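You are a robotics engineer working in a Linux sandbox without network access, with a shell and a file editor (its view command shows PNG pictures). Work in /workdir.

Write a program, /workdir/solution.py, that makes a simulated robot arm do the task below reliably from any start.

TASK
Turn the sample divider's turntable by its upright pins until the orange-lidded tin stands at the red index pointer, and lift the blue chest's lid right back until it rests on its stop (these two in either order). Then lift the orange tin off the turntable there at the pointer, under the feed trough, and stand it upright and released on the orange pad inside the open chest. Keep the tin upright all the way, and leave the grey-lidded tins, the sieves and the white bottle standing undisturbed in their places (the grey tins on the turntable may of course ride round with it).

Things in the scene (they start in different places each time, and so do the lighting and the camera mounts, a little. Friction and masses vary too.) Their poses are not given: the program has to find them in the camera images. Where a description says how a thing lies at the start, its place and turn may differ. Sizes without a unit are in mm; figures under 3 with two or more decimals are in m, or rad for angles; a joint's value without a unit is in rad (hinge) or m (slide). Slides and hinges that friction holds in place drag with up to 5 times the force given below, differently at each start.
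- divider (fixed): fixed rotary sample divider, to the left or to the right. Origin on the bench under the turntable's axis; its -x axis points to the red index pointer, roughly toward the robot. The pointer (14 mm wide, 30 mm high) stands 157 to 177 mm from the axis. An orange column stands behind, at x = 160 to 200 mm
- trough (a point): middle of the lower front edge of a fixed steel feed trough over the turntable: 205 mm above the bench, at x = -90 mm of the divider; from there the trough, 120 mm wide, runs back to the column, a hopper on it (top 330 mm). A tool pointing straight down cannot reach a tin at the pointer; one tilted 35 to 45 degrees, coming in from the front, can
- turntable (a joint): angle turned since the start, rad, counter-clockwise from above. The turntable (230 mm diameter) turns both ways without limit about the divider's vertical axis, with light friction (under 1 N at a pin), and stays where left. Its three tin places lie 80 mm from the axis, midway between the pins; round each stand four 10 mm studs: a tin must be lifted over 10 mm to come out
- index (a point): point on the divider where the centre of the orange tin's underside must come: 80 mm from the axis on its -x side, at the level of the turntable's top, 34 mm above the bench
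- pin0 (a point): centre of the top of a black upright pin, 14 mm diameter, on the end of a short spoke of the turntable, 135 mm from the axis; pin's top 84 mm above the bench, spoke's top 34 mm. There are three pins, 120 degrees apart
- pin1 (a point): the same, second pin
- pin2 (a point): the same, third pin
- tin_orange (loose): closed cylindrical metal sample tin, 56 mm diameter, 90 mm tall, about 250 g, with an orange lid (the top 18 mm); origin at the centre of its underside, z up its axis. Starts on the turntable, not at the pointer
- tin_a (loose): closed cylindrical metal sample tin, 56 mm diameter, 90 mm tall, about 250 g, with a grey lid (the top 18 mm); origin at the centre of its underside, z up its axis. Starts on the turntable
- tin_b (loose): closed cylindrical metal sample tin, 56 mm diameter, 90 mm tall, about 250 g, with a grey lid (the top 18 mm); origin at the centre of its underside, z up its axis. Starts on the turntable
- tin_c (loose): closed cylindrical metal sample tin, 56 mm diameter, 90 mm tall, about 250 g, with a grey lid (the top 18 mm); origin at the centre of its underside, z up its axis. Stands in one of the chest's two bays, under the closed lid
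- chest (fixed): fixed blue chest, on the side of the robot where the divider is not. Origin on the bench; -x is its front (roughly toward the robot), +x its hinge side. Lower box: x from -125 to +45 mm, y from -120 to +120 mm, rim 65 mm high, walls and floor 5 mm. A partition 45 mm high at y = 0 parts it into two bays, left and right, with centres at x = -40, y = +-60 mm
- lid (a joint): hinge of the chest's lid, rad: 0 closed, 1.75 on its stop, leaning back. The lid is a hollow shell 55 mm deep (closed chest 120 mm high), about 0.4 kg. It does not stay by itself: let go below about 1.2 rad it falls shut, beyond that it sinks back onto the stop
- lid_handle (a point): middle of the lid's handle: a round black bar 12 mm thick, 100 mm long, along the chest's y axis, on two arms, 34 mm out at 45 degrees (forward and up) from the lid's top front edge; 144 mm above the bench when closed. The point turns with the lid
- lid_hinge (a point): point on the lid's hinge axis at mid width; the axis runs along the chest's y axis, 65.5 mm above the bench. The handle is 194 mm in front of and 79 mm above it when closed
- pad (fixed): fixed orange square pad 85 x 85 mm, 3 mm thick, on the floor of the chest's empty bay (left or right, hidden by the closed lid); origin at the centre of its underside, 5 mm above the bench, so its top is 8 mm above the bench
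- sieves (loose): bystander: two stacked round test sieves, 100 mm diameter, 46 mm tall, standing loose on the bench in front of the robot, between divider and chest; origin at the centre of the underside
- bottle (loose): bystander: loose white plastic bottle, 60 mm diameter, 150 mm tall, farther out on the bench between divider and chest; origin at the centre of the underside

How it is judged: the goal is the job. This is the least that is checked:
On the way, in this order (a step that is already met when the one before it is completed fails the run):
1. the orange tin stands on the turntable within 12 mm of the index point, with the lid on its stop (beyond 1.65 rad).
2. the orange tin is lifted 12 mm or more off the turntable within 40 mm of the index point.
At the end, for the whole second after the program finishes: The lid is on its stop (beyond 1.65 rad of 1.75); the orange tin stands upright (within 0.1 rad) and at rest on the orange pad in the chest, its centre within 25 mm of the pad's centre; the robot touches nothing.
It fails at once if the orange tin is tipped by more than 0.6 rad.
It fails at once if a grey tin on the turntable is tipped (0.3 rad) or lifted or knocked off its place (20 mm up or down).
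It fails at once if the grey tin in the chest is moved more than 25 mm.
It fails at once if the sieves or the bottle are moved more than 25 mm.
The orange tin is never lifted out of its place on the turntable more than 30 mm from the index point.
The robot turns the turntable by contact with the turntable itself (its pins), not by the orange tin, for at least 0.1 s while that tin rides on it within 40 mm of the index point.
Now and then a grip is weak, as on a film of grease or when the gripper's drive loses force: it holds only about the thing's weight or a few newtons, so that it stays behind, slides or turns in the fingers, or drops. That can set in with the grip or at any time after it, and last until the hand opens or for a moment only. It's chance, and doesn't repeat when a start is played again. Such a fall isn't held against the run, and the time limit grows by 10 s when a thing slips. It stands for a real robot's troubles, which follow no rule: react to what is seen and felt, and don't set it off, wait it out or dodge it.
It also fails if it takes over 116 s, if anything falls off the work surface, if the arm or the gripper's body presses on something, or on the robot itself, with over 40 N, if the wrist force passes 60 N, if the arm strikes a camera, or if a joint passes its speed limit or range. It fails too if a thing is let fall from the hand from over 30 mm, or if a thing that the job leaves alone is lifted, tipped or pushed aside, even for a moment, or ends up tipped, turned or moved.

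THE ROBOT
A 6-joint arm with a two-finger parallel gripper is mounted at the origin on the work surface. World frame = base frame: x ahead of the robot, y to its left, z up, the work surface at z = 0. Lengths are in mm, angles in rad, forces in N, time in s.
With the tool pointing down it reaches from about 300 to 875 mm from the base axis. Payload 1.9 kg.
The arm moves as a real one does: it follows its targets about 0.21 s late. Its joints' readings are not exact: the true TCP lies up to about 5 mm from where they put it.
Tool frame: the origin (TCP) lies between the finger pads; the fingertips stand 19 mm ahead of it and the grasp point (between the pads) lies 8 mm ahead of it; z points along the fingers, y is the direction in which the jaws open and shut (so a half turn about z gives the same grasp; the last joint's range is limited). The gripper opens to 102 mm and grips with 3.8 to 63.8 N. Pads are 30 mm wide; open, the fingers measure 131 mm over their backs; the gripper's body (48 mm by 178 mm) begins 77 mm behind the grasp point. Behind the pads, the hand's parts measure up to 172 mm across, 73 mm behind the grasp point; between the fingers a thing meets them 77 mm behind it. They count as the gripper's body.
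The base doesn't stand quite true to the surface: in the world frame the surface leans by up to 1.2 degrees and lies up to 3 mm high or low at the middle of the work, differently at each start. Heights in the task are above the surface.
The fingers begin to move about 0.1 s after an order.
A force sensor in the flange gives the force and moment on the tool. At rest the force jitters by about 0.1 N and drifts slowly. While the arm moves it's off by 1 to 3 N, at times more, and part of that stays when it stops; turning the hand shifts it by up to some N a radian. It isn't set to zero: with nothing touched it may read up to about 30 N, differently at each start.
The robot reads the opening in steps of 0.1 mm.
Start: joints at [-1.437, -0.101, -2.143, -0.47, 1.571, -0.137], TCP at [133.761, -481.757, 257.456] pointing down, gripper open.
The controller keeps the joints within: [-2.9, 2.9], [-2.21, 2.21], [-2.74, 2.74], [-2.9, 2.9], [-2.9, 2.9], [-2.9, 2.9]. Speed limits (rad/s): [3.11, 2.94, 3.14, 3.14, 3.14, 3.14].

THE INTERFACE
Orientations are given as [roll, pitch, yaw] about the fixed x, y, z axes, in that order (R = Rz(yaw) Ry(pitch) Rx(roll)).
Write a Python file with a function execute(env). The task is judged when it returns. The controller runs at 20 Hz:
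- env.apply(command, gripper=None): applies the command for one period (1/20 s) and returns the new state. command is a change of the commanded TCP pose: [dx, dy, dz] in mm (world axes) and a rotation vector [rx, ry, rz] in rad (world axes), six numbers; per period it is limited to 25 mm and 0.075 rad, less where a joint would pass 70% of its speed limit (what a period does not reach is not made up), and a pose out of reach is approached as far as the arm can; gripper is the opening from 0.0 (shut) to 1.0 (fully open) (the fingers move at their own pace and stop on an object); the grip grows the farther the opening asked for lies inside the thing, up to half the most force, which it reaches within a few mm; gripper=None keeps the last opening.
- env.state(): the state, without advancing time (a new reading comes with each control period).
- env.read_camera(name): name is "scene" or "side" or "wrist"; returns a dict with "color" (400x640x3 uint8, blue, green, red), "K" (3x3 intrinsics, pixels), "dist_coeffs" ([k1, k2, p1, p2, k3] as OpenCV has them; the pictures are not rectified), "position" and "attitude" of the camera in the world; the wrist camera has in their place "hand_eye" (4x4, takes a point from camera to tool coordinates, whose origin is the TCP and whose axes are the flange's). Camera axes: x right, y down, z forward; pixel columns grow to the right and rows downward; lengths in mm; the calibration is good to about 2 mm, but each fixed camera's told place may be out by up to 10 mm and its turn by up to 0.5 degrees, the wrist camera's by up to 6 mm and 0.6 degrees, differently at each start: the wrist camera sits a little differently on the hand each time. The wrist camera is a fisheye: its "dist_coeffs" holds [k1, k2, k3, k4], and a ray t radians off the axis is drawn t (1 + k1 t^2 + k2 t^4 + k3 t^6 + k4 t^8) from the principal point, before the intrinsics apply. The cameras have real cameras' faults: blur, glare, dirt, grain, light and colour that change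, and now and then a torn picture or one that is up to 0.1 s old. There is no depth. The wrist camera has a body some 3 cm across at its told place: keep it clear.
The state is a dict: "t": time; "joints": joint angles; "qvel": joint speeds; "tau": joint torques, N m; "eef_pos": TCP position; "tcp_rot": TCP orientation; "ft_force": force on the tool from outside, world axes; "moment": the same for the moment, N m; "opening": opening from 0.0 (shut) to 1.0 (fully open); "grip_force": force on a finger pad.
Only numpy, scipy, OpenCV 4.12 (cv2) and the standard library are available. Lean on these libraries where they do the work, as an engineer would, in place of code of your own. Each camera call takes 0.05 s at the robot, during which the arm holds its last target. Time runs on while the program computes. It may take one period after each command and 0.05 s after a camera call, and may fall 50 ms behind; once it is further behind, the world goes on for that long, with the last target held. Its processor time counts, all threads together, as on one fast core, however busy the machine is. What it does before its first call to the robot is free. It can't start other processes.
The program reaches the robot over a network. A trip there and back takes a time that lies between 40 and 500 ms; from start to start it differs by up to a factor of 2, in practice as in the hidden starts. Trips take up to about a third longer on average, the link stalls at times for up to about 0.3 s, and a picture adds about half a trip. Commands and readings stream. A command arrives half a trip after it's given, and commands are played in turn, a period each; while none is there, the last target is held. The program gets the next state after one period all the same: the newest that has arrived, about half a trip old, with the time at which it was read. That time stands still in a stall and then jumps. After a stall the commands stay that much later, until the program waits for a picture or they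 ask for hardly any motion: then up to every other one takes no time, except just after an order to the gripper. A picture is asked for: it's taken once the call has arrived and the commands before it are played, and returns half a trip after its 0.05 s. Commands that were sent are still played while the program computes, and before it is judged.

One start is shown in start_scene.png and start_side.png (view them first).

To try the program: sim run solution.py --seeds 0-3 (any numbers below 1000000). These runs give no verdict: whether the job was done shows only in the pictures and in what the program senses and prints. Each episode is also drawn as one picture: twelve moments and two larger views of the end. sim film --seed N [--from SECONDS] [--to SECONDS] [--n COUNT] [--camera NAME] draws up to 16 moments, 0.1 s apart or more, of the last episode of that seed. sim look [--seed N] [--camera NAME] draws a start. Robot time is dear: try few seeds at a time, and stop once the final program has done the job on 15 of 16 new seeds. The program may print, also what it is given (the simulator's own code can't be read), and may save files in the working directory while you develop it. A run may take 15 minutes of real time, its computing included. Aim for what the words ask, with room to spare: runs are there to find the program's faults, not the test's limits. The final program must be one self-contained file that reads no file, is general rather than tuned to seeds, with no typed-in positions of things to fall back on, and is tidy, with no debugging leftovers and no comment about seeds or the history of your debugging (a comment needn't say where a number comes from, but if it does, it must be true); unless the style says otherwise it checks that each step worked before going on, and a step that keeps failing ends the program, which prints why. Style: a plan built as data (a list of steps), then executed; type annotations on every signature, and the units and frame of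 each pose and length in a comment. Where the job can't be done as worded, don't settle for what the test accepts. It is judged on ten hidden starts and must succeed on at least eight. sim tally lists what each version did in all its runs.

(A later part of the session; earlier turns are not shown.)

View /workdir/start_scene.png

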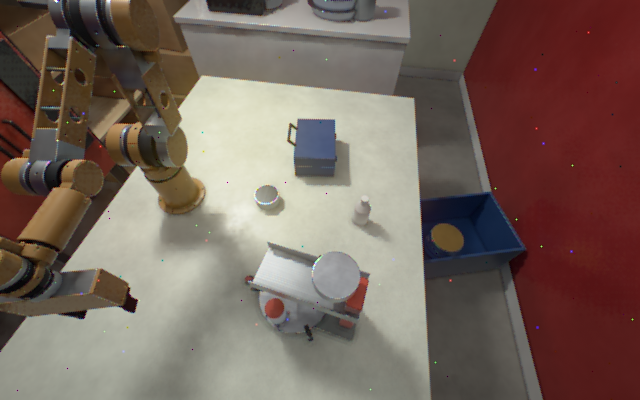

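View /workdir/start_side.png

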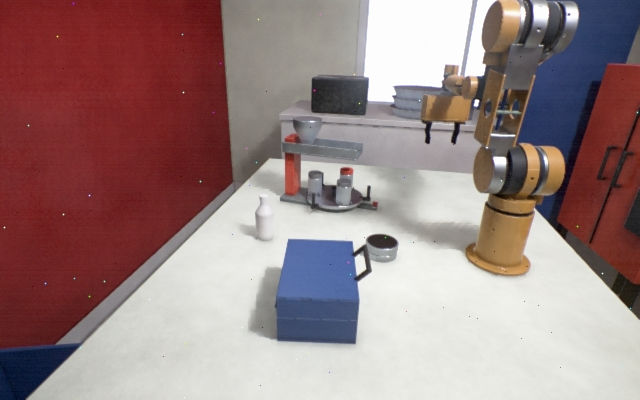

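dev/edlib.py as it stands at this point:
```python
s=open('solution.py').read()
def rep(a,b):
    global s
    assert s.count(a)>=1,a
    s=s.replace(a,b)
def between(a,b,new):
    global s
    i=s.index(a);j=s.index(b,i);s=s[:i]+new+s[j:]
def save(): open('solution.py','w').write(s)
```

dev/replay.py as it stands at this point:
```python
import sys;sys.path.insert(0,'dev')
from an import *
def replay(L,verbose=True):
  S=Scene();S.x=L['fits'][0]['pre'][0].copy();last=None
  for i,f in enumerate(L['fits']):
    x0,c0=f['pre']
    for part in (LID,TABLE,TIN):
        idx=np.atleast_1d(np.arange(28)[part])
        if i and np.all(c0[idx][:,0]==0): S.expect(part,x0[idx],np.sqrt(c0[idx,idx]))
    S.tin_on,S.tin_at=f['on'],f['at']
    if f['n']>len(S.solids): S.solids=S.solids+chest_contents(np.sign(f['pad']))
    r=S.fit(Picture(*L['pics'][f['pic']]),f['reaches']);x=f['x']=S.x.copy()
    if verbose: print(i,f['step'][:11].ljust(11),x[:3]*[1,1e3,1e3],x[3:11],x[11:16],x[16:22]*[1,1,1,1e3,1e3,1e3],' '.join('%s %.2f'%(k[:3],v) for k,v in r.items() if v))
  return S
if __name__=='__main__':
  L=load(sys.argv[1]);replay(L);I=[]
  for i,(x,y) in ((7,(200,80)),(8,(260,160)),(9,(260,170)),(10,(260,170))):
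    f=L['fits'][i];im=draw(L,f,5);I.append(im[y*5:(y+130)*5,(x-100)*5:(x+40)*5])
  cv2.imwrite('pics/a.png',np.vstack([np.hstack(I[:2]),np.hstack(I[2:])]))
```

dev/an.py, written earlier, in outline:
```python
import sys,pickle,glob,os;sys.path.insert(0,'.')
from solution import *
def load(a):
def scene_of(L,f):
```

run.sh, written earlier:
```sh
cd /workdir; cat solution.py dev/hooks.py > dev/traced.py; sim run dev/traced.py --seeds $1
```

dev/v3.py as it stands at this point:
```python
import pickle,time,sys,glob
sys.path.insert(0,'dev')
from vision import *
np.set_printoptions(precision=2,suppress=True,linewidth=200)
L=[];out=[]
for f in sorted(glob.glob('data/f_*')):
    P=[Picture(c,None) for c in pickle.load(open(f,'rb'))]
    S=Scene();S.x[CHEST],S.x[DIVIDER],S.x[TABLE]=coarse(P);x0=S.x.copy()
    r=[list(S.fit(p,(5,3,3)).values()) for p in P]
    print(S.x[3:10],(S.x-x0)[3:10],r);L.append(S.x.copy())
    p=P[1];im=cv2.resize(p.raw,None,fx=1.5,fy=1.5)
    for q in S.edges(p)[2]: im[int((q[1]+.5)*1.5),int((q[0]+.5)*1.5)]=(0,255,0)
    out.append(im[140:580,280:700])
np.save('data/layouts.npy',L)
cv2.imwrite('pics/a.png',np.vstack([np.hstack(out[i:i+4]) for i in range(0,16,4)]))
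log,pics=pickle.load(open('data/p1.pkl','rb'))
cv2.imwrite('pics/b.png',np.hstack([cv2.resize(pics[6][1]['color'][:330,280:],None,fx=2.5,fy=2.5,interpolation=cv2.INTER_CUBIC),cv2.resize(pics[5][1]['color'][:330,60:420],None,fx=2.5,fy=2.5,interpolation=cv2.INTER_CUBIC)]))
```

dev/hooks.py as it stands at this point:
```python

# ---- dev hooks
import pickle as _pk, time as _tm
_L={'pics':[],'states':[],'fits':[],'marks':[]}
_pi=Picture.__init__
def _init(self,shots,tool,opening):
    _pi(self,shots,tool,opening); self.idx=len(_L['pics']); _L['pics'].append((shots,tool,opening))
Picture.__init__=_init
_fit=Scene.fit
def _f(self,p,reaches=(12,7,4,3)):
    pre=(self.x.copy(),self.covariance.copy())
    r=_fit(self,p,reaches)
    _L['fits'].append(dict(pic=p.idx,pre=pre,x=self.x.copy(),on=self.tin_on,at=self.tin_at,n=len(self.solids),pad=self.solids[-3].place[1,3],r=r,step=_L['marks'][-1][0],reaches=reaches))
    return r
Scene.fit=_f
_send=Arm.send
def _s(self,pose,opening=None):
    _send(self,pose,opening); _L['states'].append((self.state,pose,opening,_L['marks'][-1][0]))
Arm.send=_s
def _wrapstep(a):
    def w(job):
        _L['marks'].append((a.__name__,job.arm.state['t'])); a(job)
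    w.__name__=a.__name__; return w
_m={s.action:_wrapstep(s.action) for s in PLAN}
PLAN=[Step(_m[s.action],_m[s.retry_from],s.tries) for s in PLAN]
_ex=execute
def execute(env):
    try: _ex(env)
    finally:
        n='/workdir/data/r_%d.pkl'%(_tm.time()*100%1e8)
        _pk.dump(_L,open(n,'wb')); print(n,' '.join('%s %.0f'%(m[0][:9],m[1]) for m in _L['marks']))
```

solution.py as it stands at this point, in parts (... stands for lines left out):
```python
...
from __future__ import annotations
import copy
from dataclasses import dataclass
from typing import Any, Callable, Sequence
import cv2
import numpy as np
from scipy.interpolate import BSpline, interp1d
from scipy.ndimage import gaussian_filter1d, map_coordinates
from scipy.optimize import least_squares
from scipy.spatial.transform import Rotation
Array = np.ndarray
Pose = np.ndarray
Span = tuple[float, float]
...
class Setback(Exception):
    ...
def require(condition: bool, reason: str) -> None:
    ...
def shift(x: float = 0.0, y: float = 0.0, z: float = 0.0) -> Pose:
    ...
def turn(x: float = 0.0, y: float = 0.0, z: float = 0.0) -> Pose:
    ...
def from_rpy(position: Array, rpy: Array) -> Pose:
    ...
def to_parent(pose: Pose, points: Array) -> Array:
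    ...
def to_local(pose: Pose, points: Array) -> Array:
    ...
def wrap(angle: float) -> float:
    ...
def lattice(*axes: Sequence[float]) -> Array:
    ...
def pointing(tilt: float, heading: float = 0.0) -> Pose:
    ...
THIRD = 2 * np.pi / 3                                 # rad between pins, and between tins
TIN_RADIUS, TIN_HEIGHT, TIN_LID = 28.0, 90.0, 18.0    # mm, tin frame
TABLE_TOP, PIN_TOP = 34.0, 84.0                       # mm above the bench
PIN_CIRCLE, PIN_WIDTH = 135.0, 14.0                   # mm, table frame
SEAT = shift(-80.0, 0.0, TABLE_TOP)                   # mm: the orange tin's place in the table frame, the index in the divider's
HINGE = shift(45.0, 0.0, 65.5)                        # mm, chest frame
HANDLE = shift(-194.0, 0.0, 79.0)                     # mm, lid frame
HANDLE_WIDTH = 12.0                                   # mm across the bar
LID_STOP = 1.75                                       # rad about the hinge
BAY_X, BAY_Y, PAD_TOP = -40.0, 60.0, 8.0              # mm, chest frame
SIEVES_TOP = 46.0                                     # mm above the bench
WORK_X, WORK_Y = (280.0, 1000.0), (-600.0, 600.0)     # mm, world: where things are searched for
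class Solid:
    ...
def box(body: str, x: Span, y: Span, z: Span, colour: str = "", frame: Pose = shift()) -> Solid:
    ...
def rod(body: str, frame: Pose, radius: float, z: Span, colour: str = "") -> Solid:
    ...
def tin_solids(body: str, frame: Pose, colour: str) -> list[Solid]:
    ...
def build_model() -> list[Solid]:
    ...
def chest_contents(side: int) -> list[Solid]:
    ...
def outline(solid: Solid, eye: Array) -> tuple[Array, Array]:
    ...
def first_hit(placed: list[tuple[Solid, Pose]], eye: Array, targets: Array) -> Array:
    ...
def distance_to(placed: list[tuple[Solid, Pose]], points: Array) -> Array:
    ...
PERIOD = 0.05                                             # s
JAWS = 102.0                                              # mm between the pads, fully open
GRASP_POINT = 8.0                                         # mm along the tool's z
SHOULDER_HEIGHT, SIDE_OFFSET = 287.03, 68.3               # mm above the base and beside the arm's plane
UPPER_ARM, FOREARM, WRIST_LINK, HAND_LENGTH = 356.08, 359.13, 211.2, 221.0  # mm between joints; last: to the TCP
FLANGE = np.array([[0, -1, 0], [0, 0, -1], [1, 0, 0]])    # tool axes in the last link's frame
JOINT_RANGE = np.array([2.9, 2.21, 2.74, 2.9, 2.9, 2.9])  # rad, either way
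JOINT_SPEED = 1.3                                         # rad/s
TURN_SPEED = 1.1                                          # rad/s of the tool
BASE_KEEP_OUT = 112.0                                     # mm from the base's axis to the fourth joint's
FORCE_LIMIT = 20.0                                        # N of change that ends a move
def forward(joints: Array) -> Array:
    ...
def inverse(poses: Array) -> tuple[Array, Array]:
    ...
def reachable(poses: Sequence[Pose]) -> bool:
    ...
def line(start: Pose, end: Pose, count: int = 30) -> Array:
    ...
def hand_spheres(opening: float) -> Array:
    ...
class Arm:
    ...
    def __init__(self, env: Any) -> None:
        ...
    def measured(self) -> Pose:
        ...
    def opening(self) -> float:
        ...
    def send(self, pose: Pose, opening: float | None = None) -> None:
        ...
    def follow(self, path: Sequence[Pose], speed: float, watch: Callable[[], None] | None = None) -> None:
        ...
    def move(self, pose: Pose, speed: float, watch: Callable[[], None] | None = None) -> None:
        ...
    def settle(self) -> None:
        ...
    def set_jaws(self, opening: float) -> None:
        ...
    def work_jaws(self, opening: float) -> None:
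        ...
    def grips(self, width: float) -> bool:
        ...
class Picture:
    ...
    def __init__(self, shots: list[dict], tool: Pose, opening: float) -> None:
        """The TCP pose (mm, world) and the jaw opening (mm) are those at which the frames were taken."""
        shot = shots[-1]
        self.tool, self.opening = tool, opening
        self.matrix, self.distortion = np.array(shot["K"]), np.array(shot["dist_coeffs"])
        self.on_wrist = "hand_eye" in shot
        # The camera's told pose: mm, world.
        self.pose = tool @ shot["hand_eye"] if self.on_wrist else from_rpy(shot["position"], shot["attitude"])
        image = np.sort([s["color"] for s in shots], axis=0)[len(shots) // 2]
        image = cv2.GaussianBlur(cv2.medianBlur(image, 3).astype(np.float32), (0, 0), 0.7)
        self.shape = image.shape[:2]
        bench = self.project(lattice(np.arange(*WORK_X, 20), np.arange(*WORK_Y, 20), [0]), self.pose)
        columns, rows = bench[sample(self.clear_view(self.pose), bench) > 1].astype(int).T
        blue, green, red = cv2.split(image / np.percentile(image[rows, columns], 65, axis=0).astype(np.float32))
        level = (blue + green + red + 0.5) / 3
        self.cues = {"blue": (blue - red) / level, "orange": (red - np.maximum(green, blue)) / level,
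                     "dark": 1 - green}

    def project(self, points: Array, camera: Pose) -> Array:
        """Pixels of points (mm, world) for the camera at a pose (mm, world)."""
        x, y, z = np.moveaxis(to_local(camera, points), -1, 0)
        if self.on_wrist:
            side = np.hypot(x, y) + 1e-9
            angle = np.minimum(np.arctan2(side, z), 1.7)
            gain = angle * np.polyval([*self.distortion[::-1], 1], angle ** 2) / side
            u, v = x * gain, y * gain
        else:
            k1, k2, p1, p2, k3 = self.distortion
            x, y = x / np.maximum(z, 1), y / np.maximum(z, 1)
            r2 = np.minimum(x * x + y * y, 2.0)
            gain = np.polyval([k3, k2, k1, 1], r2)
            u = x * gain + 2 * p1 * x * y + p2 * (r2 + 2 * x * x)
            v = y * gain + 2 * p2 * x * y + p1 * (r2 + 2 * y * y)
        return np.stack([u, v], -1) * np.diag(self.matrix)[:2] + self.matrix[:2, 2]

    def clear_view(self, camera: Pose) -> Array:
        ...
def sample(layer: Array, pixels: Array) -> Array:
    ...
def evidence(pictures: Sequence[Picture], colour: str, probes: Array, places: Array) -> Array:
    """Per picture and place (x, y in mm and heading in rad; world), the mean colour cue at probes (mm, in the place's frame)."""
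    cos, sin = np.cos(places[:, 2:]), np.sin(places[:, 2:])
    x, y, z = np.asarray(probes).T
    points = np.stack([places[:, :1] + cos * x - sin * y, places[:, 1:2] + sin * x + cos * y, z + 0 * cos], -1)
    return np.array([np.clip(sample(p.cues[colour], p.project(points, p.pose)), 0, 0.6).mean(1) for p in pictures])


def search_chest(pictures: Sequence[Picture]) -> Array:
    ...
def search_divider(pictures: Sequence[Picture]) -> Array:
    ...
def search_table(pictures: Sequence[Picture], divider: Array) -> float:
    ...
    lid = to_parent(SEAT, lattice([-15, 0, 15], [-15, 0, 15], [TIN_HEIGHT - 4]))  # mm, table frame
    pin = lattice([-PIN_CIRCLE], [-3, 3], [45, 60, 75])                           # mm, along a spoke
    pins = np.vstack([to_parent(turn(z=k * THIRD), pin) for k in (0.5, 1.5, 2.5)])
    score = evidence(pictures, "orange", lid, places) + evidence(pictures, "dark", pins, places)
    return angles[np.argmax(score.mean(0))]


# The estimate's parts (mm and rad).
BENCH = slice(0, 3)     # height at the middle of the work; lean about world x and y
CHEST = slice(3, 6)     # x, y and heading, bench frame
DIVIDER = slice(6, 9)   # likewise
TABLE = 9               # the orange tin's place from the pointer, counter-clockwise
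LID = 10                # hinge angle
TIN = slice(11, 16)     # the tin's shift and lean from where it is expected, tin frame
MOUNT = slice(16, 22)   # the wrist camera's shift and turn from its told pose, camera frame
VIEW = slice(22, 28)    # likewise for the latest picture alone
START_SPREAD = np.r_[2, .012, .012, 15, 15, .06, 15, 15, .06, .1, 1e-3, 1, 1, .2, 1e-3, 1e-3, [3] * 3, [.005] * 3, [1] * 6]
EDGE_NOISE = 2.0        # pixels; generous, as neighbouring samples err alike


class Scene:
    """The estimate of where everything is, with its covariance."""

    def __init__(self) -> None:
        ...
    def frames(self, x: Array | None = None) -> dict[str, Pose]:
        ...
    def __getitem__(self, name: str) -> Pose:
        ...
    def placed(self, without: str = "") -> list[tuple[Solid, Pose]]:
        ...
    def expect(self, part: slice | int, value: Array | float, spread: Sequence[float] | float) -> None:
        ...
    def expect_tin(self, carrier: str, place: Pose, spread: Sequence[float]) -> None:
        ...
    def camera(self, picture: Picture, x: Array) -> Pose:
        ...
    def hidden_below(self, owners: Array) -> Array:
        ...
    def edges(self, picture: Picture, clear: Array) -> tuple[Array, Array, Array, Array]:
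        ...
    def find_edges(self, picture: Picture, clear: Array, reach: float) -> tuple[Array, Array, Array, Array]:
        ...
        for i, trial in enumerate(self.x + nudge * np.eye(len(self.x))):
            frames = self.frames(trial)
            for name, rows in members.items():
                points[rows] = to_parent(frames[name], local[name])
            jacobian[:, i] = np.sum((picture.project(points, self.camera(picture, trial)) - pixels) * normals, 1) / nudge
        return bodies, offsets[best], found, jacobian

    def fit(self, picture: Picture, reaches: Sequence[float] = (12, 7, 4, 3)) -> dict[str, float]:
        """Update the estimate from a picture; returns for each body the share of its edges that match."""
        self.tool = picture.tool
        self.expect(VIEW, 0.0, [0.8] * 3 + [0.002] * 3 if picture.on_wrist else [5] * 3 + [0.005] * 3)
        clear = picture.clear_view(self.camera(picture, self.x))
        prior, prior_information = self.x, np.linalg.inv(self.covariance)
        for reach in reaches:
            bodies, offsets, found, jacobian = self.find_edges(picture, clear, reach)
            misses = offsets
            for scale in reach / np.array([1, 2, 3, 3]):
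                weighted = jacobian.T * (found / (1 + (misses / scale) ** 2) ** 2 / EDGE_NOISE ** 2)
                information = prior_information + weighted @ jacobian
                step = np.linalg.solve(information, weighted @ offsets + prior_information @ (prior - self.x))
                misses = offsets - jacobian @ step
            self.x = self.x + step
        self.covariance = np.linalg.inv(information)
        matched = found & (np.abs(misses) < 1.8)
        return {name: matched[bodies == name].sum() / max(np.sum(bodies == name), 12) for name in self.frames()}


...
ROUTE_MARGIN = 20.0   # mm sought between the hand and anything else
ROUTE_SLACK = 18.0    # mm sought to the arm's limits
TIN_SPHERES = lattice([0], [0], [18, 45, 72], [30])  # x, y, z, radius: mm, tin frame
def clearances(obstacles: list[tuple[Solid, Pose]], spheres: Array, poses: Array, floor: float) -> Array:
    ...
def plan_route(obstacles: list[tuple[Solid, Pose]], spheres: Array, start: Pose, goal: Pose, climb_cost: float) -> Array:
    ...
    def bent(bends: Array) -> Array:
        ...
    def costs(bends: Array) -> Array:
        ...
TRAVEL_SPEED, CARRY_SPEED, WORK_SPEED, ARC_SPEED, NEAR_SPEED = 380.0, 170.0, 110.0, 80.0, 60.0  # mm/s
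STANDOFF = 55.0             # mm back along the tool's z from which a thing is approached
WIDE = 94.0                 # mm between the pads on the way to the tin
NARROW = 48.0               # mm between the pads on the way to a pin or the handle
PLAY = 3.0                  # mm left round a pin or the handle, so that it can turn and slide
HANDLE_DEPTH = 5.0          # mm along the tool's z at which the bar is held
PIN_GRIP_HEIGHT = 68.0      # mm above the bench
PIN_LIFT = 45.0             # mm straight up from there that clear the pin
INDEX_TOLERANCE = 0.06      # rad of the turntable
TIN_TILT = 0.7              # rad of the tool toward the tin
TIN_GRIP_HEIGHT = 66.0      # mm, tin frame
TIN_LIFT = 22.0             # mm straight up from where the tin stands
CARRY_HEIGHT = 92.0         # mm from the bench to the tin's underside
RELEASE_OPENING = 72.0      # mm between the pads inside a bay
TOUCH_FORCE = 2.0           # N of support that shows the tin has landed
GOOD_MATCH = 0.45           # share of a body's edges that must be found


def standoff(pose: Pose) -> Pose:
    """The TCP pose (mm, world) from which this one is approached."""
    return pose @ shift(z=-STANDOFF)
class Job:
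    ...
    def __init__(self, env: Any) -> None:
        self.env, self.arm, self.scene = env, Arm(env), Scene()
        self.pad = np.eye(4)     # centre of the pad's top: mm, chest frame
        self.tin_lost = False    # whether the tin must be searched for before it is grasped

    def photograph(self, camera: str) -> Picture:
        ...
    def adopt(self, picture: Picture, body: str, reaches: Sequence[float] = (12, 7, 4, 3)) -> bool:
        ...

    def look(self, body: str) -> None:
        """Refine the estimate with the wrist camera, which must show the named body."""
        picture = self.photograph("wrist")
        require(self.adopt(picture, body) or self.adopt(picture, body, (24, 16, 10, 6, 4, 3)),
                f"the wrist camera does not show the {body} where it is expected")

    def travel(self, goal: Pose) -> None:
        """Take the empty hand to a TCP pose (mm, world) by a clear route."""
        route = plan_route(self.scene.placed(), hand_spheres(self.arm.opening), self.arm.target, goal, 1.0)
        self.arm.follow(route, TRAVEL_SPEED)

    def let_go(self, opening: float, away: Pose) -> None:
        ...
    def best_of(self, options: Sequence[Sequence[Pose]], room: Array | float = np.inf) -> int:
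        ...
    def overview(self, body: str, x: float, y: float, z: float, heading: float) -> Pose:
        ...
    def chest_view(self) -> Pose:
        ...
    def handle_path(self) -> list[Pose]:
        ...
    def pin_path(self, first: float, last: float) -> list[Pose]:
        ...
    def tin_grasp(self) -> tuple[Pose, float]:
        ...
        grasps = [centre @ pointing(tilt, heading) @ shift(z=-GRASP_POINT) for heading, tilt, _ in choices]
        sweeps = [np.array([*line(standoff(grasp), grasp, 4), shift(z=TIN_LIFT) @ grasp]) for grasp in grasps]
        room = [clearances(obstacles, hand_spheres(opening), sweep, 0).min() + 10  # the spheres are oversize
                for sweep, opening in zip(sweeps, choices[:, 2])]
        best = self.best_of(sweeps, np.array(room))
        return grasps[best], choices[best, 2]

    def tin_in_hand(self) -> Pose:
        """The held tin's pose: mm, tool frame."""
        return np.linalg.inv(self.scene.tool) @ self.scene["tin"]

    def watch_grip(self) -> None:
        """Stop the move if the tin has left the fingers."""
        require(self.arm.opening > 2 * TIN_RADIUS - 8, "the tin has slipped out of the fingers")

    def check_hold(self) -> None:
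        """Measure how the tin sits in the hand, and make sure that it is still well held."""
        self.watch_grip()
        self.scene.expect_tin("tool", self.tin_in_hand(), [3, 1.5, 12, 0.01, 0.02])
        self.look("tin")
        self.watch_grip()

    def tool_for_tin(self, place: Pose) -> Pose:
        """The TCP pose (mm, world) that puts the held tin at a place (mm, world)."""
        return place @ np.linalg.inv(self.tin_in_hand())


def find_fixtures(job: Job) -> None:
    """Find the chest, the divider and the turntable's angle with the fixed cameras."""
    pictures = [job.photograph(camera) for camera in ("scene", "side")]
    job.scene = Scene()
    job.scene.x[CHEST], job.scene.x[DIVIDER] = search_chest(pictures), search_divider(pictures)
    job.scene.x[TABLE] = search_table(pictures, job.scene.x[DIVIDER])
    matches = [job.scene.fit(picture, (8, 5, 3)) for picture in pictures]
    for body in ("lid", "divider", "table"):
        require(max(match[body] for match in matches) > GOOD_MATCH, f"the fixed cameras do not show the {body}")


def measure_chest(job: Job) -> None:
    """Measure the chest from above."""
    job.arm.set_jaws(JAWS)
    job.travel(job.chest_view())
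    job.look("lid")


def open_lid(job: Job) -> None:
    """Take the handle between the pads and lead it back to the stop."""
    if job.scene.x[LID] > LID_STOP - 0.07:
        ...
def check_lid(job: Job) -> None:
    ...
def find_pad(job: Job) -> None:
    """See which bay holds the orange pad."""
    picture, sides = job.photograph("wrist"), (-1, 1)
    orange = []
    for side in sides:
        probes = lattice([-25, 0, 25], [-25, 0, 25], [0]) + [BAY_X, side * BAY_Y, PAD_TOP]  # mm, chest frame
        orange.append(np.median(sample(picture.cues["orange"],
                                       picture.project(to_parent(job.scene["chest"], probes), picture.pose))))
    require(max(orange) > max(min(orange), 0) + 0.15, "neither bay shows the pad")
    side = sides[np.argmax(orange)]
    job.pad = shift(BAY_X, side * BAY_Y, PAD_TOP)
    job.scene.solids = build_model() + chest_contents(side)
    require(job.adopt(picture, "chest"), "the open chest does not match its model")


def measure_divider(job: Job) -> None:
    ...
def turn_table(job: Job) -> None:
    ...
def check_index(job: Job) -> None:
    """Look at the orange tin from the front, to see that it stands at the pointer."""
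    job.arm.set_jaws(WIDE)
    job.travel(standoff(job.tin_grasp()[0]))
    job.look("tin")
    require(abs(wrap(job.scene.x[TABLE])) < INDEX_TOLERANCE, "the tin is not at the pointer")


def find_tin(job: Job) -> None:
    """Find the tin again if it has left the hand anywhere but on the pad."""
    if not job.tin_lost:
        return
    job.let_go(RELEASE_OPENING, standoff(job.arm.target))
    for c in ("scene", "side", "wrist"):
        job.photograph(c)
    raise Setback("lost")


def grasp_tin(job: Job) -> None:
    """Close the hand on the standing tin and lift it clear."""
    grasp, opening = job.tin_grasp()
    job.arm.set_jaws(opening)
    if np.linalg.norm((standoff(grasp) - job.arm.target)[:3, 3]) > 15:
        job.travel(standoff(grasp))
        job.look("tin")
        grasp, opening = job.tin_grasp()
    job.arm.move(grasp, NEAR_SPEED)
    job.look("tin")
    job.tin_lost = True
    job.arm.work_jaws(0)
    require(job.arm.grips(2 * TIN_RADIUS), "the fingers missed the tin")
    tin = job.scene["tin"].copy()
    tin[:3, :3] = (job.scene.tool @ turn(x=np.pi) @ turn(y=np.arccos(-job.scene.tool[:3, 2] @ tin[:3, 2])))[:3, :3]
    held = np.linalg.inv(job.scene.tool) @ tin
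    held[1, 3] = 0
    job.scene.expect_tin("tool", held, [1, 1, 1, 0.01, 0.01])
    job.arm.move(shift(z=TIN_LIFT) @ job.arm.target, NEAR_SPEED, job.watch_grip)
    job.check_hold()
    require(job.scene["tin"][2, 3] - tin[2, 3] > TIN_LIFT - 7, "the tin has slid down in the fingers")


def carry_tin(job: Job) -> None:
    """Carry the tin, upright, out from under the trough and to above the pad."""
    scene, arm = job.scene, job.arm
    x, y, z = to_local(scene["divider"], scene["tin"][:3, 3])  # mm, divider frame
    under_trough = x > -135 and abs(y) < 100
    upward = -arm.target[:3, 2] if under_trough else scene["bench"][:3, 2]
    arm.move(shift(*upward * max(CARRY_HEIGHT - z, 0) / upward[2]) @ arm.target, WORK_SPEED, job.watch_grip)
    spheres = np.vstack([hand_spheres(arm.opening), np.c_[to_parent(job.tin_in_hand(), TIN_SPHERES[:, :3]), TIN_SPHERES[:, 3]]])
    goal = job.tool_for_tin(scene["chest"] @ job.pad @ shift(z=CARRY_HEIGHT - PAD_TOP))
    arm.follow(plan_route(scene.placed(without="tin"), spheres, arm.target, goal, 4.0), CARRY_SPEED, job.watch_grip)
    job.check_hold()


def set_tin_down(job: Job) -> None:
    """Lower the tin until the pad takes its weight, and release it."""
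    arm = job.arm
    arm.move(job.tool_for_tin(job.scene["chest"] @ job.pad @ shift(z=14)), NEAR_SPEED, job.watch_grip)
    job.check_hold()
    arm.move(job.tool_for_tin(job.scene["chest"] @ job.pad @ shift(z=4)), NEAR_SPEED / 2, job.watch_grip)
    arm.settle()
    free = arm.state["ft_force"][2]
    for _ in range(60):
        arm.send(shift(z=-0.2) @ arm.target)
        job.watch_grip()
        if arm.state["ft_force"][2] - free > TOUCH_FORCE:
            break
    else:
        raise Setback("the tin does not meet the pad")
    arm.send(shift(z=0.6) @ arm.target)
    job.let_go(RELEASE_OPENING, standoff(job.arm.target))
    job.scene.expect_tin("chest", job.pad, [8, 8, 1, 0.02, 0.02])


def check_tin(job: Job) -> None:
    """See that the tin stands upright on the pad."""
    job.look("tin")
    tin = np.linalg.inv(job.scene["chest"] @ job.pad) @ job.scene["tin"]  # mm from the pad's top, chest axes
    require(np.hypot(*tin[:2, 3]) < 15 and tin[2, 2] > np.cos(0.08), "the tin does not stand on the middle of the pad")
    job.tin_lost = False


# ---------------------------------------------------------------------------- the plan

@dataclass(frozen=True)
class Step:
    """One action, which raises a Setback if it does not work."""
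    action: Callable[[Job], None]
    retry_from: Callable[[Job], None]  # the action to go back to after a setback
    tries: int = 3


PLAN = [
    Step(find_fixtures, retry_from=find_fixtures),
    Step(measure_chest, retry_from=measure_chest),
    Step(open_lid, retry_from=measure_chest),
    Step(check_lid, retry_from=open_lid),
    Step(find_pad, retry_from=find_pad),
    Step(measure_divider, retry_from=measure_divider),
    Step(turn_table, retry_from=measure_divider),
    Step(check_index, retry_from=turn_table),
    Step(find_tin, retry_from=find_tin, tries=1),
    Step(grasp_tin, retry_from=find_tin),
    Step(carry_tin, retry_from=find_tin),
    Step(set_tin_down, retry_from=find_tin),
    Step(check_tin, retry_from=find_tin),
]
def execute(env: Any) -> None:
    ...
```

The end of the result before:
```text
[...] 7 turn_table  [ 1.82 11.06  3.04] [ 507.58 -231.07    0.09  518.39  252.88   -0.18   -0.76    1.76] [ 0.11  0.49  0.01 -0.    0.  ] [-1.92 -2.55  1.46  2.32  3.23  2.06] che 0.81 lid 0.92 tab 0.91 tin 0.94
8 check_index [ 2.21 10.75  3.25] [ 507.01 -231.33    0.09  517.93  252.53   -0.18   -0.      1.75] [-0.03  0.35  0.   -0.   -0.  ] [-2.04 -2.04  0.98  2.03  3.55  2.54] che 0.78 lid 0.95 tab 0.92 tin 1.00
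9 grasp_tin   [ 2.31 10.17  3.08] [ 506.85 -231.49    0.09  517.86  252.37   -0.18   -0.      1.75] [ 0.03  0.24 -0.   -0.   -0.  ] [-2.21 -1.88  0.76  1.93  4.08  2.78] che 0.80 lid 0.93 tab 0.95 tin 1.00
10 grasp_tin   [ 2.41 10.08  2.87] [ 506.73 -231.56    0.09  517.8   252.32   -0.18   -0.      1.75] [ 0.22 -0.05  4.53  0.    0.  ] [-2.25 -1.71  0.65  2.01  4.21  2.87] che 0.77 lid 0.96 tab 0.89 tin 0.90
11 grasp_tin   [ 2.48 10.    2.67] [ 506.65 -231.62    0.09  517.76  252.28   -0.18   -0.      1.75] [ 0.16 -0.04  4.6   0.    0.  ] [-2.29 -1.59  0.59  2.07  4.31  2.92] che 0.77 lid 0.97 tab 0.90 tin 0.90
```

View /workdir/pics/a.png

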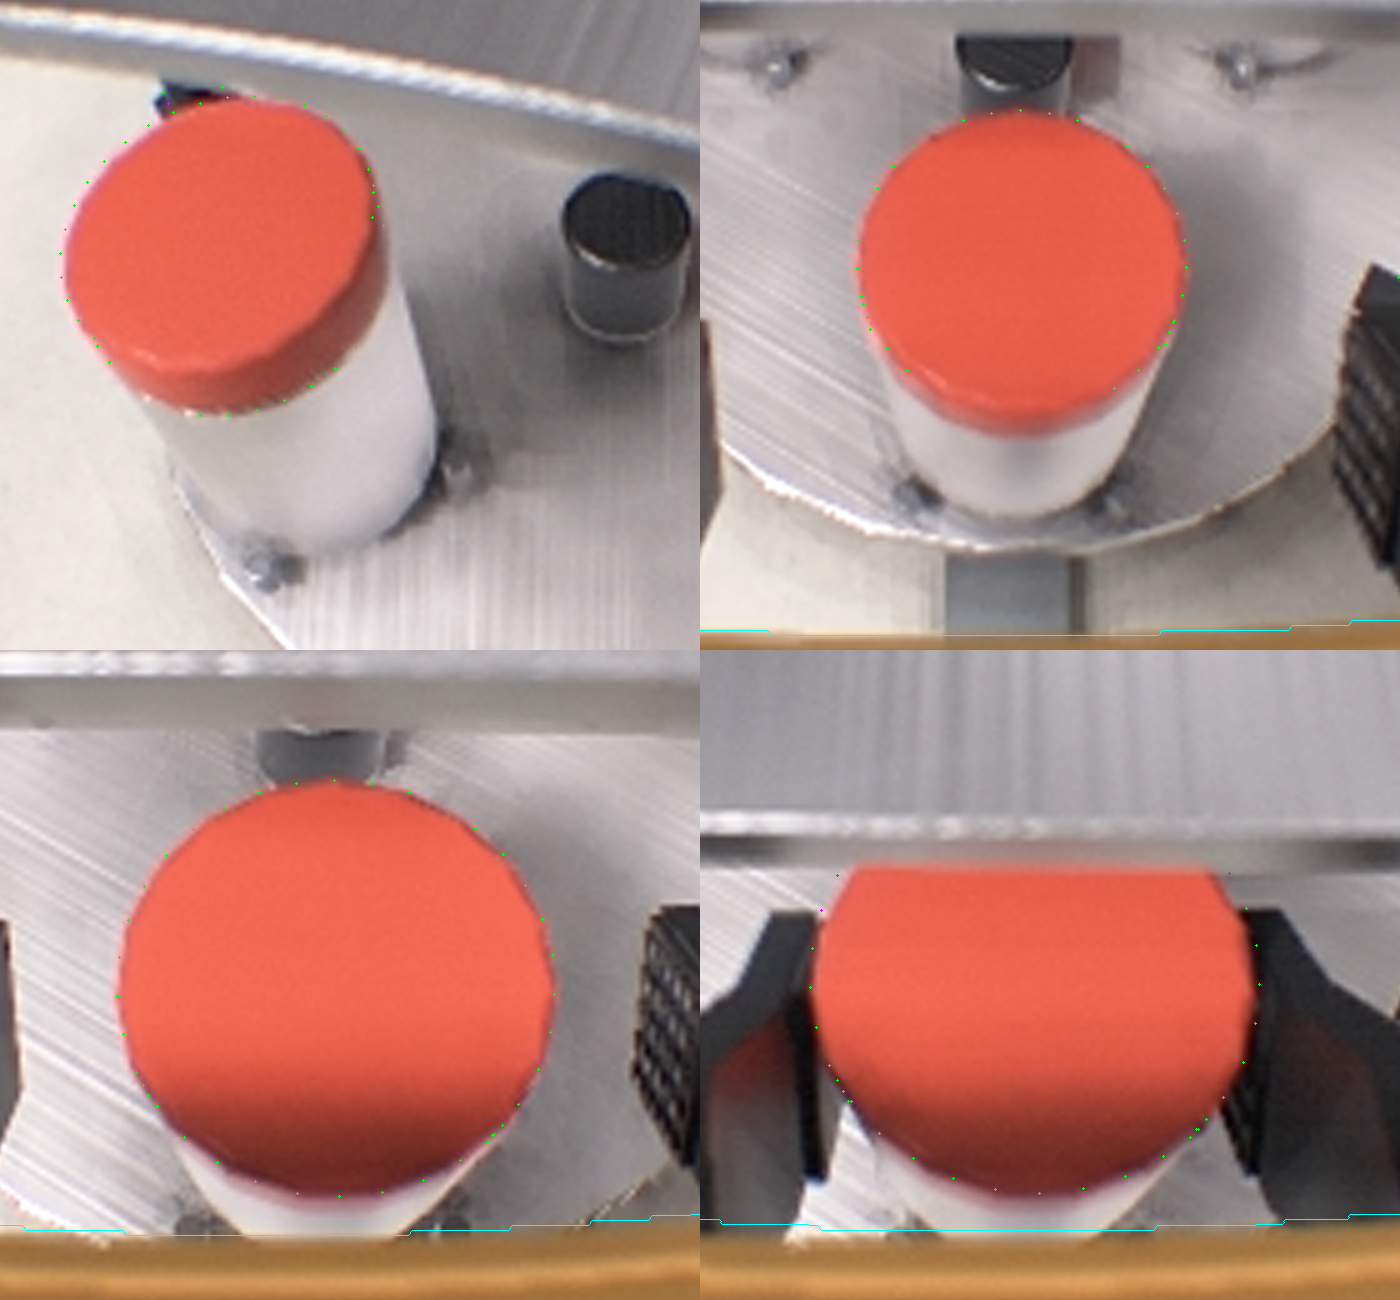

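```bash
cd /workdir; python3 - <<'E'
import sys;sys.path.insert(0,'dev')
from edlib import *
between('        self.cues = {','    def project','''        # Linear cues place edges without bias; hues tell areas apart however they are lit.
        self.cues = {"blue": blue - red, "orange": red - green, "dark": 1 - green}
        self.hues = {"blue": (blue - red) / level, "orange": (red - green - np.abs(green - blue)) / level,
                     "dark": 1 - green}

''')
rep('sample(p.cues[colour]','sample(p.hues[colour]');rep('picture.cues["orange"]','picture.hues["orange"]')
rep('the mean colour cue at','the mean hue at')
rep('''# The estimate's parts''','''def search_tin(pictures: Sequence[Picture], near: Array, levels: Sequence[float]) -> Array:
    """The likeliest feet (mm, world) of a tin standing near a point (mm, world) at one of these heights, best first."""
    steps = np.arange(-180, 181, 6)
    places = lattice(near[0] + steps, near[1] + steps, [0])
    angles = np.linspace(0, 2 * np.pi, 8, endpoint=False)
    ring = TIN_RADIUS * np.c_[np.cos(angles), np.sin(angles), 0 * angles]  # mm, tin frame
    feet = []
    for level in levels:
        top = [0, 0, level + TIN_HEIGHT]
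        score = (evidence(pictures, "orange", 0.7 * ring + top, places)
                 - evidence(pictures, "orange", 1.4 * ring + top, places)).sum(0)
        feet.append([*places[np.argmax(score), :2], level, score.max()])
    return np.array(feet)[np.argsort(-np.array(feet)[:, 3]), :3]


# The estimate's parts''')
between('    def tin_in_hand','def find_fixtures','''    def watch_grip(self) -> None:
        """Stop the move if the tin has left the fingers."""
        require(self.arm.opening > 2 * TIN_RADIUS - 8, "the tin has slipped out of the fingers")

    def measure_hold(self) -> float:
        """Measure how the tin sits in the hand; returns how far (mm) it has slid down since last measured."""
        self.watch_grip()
        self.scene.expect_tin("tool", self.held, [1.5, 1, 15, 0.005, 0.01])
        self.look("tin", WIDE_SEARCH)
        self.watch_grip()
        slide = max(-self.scene.x[TIN][2], 0.0)
        self.held = self.held @ shift(z=-slide)
        return slide

    def tool_for_tin(self, place: Pose) -> Pose:
        """The TCP pose (mm, world) that puts the held tin at a place (mm, world)."""
        return place @ np.linalg.inv(self.held)

    def feel_down(self, depth: float) -> bool:
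        """Creep down by up to a depth (mm) until something takes the tin's weight; whether it did."""
        self.arm.settle()
        hanging = self.arm.state["ft_force"][2]
        for _ in range(int(depth / CREEP_STEP)):
            self.arm.send(shift(z=-CREEP_STEP) @ self.arm.target)
            self.watch_grip()
            if self.arm.state["ft_force"][2] - hanging > TOUCH_FORCE:
                self.arm.send(shift(z=4 * CREEP_STEP) @ self.arm.target)  # what the arm's lag would add
                return True
        return False


''')
between('    def adopt','    def travel','''    def adopt(self, picture: Picture, body: str, reaches: Sequence[float] = NEAR_SEARCH) -> bool:
        """Fit the estimate to a picture, and keep the result if the named body is found in it."""
        trial = copy.deepcopy(self.scene)
        found = trial.fit(picture, reaches)[body] > GOOD_MATCH
        if found:
            self.scene = trial
        return found

    def look(self, body: str, reaches: Sequence[float] = NEAR_SEARCH) -> None:
        """Refine the estimate with the wrist camera, which must show the named body; a second try searches wider."""
        require(self.adopt(self.photograph("wrist"), body, reaches)
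                or self.adopt(self.photograph("wrist"), body, WIDE_SEARCH),
                f"the wrist camera does not show the {body} where it is expected")

''')
rep('reaches: Sequence[float] = (12, 7, 4, 3)) -> dict','reaches: Sequence[float]) -> dict')
rep('''EDGE_NOISE =''','''NEAR_SEARCH, WIDE_SEARCH = (12, 7, 4, 3), (24, 16, 10, 6, 4, 3)  # pixels searched across an edge, round by round
EDGE_NOISE =''')
rep('TOUCH_FORCE = 2.0 ','CREEP_STEP = 0.15           # mm per period while feeling for a surface\nTOUCH_FORCE = 1.5 ')
rep('''        self.tin_lost =''','''        self.held = np.eye(4)    # the tin while it is in the hand: mm, tool frame
        self.tin_lost =''')
between('def find_tin','# ---------------------------------------------------------------------------- the plan','''def find_tin(job: Job) -> None:
    """After a slip or a bad placing, free the hand and find where the tin stands."""
    if not job.tin_lost:
        return
    arm = job.arm
    arm.settle()
    if job.scene.tin_on == "tool":
        job.last_seen = (arm.target @ job.held)[:3, 3]
        if arm.grips(2 * TIN_RADIUS):
            require(job.feel_down(CARRY_HEIGHT), "there is nothing to stand the tin on")
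        job.let_go(RELEASE_OPENING, standoff(arm.target))
        job.scene.expect_tin("bench", shift(), [1] * 5)  # out of the way until it is found
    pictures = [job.photograph("wrist")]
    arm.set_jaws(WIDE)
    x, y, _ = job.last_seen
    job.travel(job.overview("bench", x - 70, y, 230, 0))
    pictures += [job.photograph(camera) for camera in ("scene", "side", "wrist")]
    levels = job.scene["bench"][2] @ [x, y, 0, 1] + np.array([0, PAD_TOP, TABLE_TOP, SIEVES_TOP])  # mm, world z
    for foot in search_tin(pictures, job.last_seen, levels):
        job.scene.expect_tin("bench", shift(*to_local(job.scene["bench"], foot)), [8, 8, 4, 0.01, 0.01])
        if job.adopt(pictures[-1], "tin") and job.adopt(pictures[0], "tin"):
            job.tin_lost = False
            return
    raise Setback("the tin is not standing anywhere near where it was lost")


def grasp_tin(job: Job) -> None:
    """Close the hand on the standing tin, lift it clear, and see that it came along."""
    arm = job.arm
    grasp, opening = job.tin_grasp()
    arm.set_jaws(opening)
    if np.linalg.norm((standoff(grasp) - arm.target)[:3, 3]) > 15:
        job.travel(standoff(grasp))
        job.look("tin")
        grasp, _ = job.tin_grasp()
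    arm.move(grasp, NEAR_SPEED)
    job.look("tin")
    tool, foot = job.scene.tool, job.scene["tin"][:3, 3]
    tilt = np.arccos(-tool[:3, 2] @ job.scene["bench"][:3, 2])
    job.held = shift(*to_local(tool, foot) * [1, 0, 1]) @ pointing(tilt).T  # the jaws centre it
    job.scene.expect_tin("tool", job.held, [1, 1, 1, 0.01, 0.01])
    job.tin_lost = True
    arm.work_jaws(0)
    require(arm.grips(2 * TIN_RADIUS), "the fingers missed the tin")
    arm.move(shift(z=TIN_LIFT) @ grasp, NEAR_SPEED, job.watch_grip)
    require(job.measure_hold() < 5, "the tin has slid down in the fingers")


def carry_tin(job: Job) -> None:
    """Carry the tin, upright, out from under the trough and to above the pad."""
    scene, arm = job.scene, job.arm
    x, y, z = to_local(scene["divider"], (arm.target @ job.held)[:3, 3])  # mm, divider frame
    under_trough = x > -135 and abs(y) < 100
    upward = -arm.target[:3, 2] if under_trough else scene["bench"][:3, 2]
    arm.move(shift(*upward * max(CARRY_HEIGHT - z, 0) / upward[2]) @ arm.target, WORK_SPEED, job.watch_grip)
    tin = np.c_[to_parent(job.held, TIN_SPHERES[:, :3]), TIN_SPHERES[:, 3]]
    goal = job.tool_for_tin(scene["chest"] @ job.pad @ shift(z=CARRY_HEIGHT - PAD_TOP))
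    route = plan_route(scene.placed(without="tin"), np.vstack([hand_spheres(arm.opening), tin]), arm.target, goal, 4.0)
    arm.follow(route, CARRY_SPEED, job.watch_grip)


def set_tin_down(job: Job) -> None:
    """Lower the tin until the pad takes its weight, and release it."""
    for height in (20, 4):  # mm above the pad
        job.measure_hold()
        job.arm.move(job.tool_for_tin(job.scene["chest"] @ job.pad @ shift(z=height)), NEAR_SPEED, job.watch_grip)
    job.feel_down(10)
    job.last_seen = (job.arm.target @ job.held)[:3, 3]
    job.let_go(RELEASE_OPENING, standoff(job.arm.target))
    job.scene.expect_tin("chest", job.pad, [8, 8, 3, 0.02, 0.02])


def check_tin(job: Job) -> None:
    """See that the tin stands upright on the pad."""
    job.look("tin")
    tin = np.linalg.inv(job.scene["chest"] @ job.pad) @ job.scene["tin"]  # mm from the pad's top, chest axes
    require(np.hypot(*tin[:2, 3]) < 15 and tin[2, 2] > np.cos(0.08), "the tin does not stand on the middle of the pad")


''')
rep('''        self.tin_lost =''','''        self.last_seen = np.zeros(3)  # the tin's foot when it left the hand: mm, world
        self.tin_lost =''')
rep('retry_from=find_tin, tries=1','retry_from=find_tin, tries=2')
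save()
E
sed -i 's/def _f(self,p,reaches=(12,7,4,3))/def _f(self,p,reaches)/' dev/hooks.py
python3 dev/replay.py -1 | tail -4
cat > dev/coarse.py <<'E'
import sys;sys.path.insert(0,'dev')
from an import *
L=np.load('data/layouts.npy')
for f,x in zip(sorted(glob.glob('data/f_*')),L):
    P=[Picture([c],np.eye(4),102) for c in pickle.load(open(f,'rb'))]
    S=Scene();S.x[CHEST],S.x[DIVIDER]=search_chest(P),search_divider(P);S.x[TABLE]=search_table(P,S.x[DIVIDER]);x0=S.x.copy()
    r=[S.fit(p,(8,5,3)) for p in P];print((x0-S.x)[3:10],(S.x-x)[3:10],np.array([[m[b] for m in r] for b in('lid','divider','table','tin')]).ravel())
E
python3 dev/coarse.py
```

```bash
cd /workdir; time bash dev/run.sh 1-4
```

```text
8 check_index [ 2.16 10.11  3.86] [ 506.68 -231.34    0.09  517.93  252.61   -0.18   -0.01    1.75] [-0.08  0.13 -0.   -0.   -0.  ] [-1.8  -2.2   1.29  1.86  2.56  2.73] che 0.78 lid 0.92 tab 0.90 tin 1.00
9 grasp_tin   [2.24 9.56 4.21] [ 506.41 -231.55    0.09  517.75  252.44   -0.18   -0.01    1.75] [-0.04  0.06 -0.   -0.   -0.  ] [-1.9  -2.06  1.02  1.6   2.82  2.9 ] che 0.81 lid 0.93 tab 1.00 tin 0.97
10 grasp_tin   [2.37 9.42 4.38] [ 506.18 -231.66    0.09  517.6   252.38   -0.18   -0.01    1.75] [ 0.38 -0.04  0.32  0.    0.  ] [-1.93 -1.9   0.8   1.52  2.81  2.92] che 0.76 lid 0.96 tab 0.86 tin 0.94
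11 grasp_tin   [2.46 9.31 4.5 ] [ 506.02 -231.75    0.09  517.49  252.35   -0.18   -0.01    1.75] [ 0.29 -0.03  0.41  0.    0.  ] [-1.96 -1.79  0.64  1.44  2.81  2.92] che 0.76 lid 0.96 tab 0.84 tin 0.94
Traceback (most recent call last):
  File "/workdir/dev/coarse.py", line 7, in <module>
    r=[S.fit(p,(8,5,3)) for p in P];print((x0-S.x)[3:10],(S.x-x)[3:10],np.array([[m[b] for m in r] for b in('lid','divider','table','tin')]).ravel())
                                                          ~~~^~
ValueError: operands could not be broadcast together with shapes (28,) (23,)
```

```text
seed 1: ran (71.82 s, 2.24 s of it while the program computed)
  peaks (forces smoothed over 0.04 s; joint_speed as a share of its limit): {'wrist_N': 5.94, 'joint_speed': 0.41}
  printed:
    70.3 s: done; the tin stands on the pad.
    /workdir/data/r_21925596.pkl find_fixt 0 measure_c 2 open_lid 8 check_lid 22 find_pad 26 measure_d 28 turn_tabl 31 check_ind 42 find_tin 46 grasp_tin 46 carry_tin 53 set_tin_d 58 check_tin 69
seed 2: ran (17.07 s, 0.83 s of it while the program computed)
  peaks (forces smoothed over 0.04 s; joint_speed as a share of its limit): {'wrist_N': 0.85, 'joint_speed': 0.23}
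  printed:
    7.7 s: measure_chest failed: the wrist camera does not show the lid where it is expected
    11.6 s: measure_chest failed: the wrist camera does not show the lid where it is expected
    15.5 s: measure_chest failed: the wrist camera does not show the lid where it is expected
    Giving up: measure_chest failed 3 times.
    /workdir/data/r_21917025.pkl find_fixt 0 measure_c 2 measure_c 8 measure_c 12
seed 3: ran (68.36 s, 3.06 s of it while the program computed)
  peaks (forces smoothed over 0.04 s; joint_speed as a share of its limit): {'wrist_N': 6.14, 'joint_speed': 0.41}
  printed:
    66.8 s: done; the tin stands on the pad.
    /workdir/data/r_21925155.pkl find_fixt 0 measure_c 2 open_lid 6 check_lid 21 find_pad 25 measure_d 26 turn_tabl 29 check_ind 40 find_tin 44 grasp_tin 44 carry_tin 50 set_tin_d 56 check_tin 65
seed 4: ran (74.78 s, 2.98 s of it while the program computed)
  peaks (forces smoothed over 0.04 s; joint_speed as a share of its limit): {'wrist_N': 6.7, 'joint_speed': 0.41}
  printed:
    73.3 s: done; the tin stands on the pad.
    /workdir/data/r_21926645.pkl find_fixt 0 measure_c 2 open_lid 6 check_lid 21 find_pad 25 measure_d 27 turn_tabl 31 check_ind 42 find_tin 47 grasp_tin 47 carry_tin 53 set_tin_d 60 check_tin 71
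seed 1 drawn, picture: /workdir/pics/film_23_1.png
seed 2 drawn, picture: /workdir/pics/film_23_2.png
seed 3 drawn, picture: /workdir/pics/film_23_3.png
seed 4 drawn, picture: /workdir/pics/film_23_4.png
4 run

real	2m24.470s
user	0m0.065s
sys	0m0.018s
```

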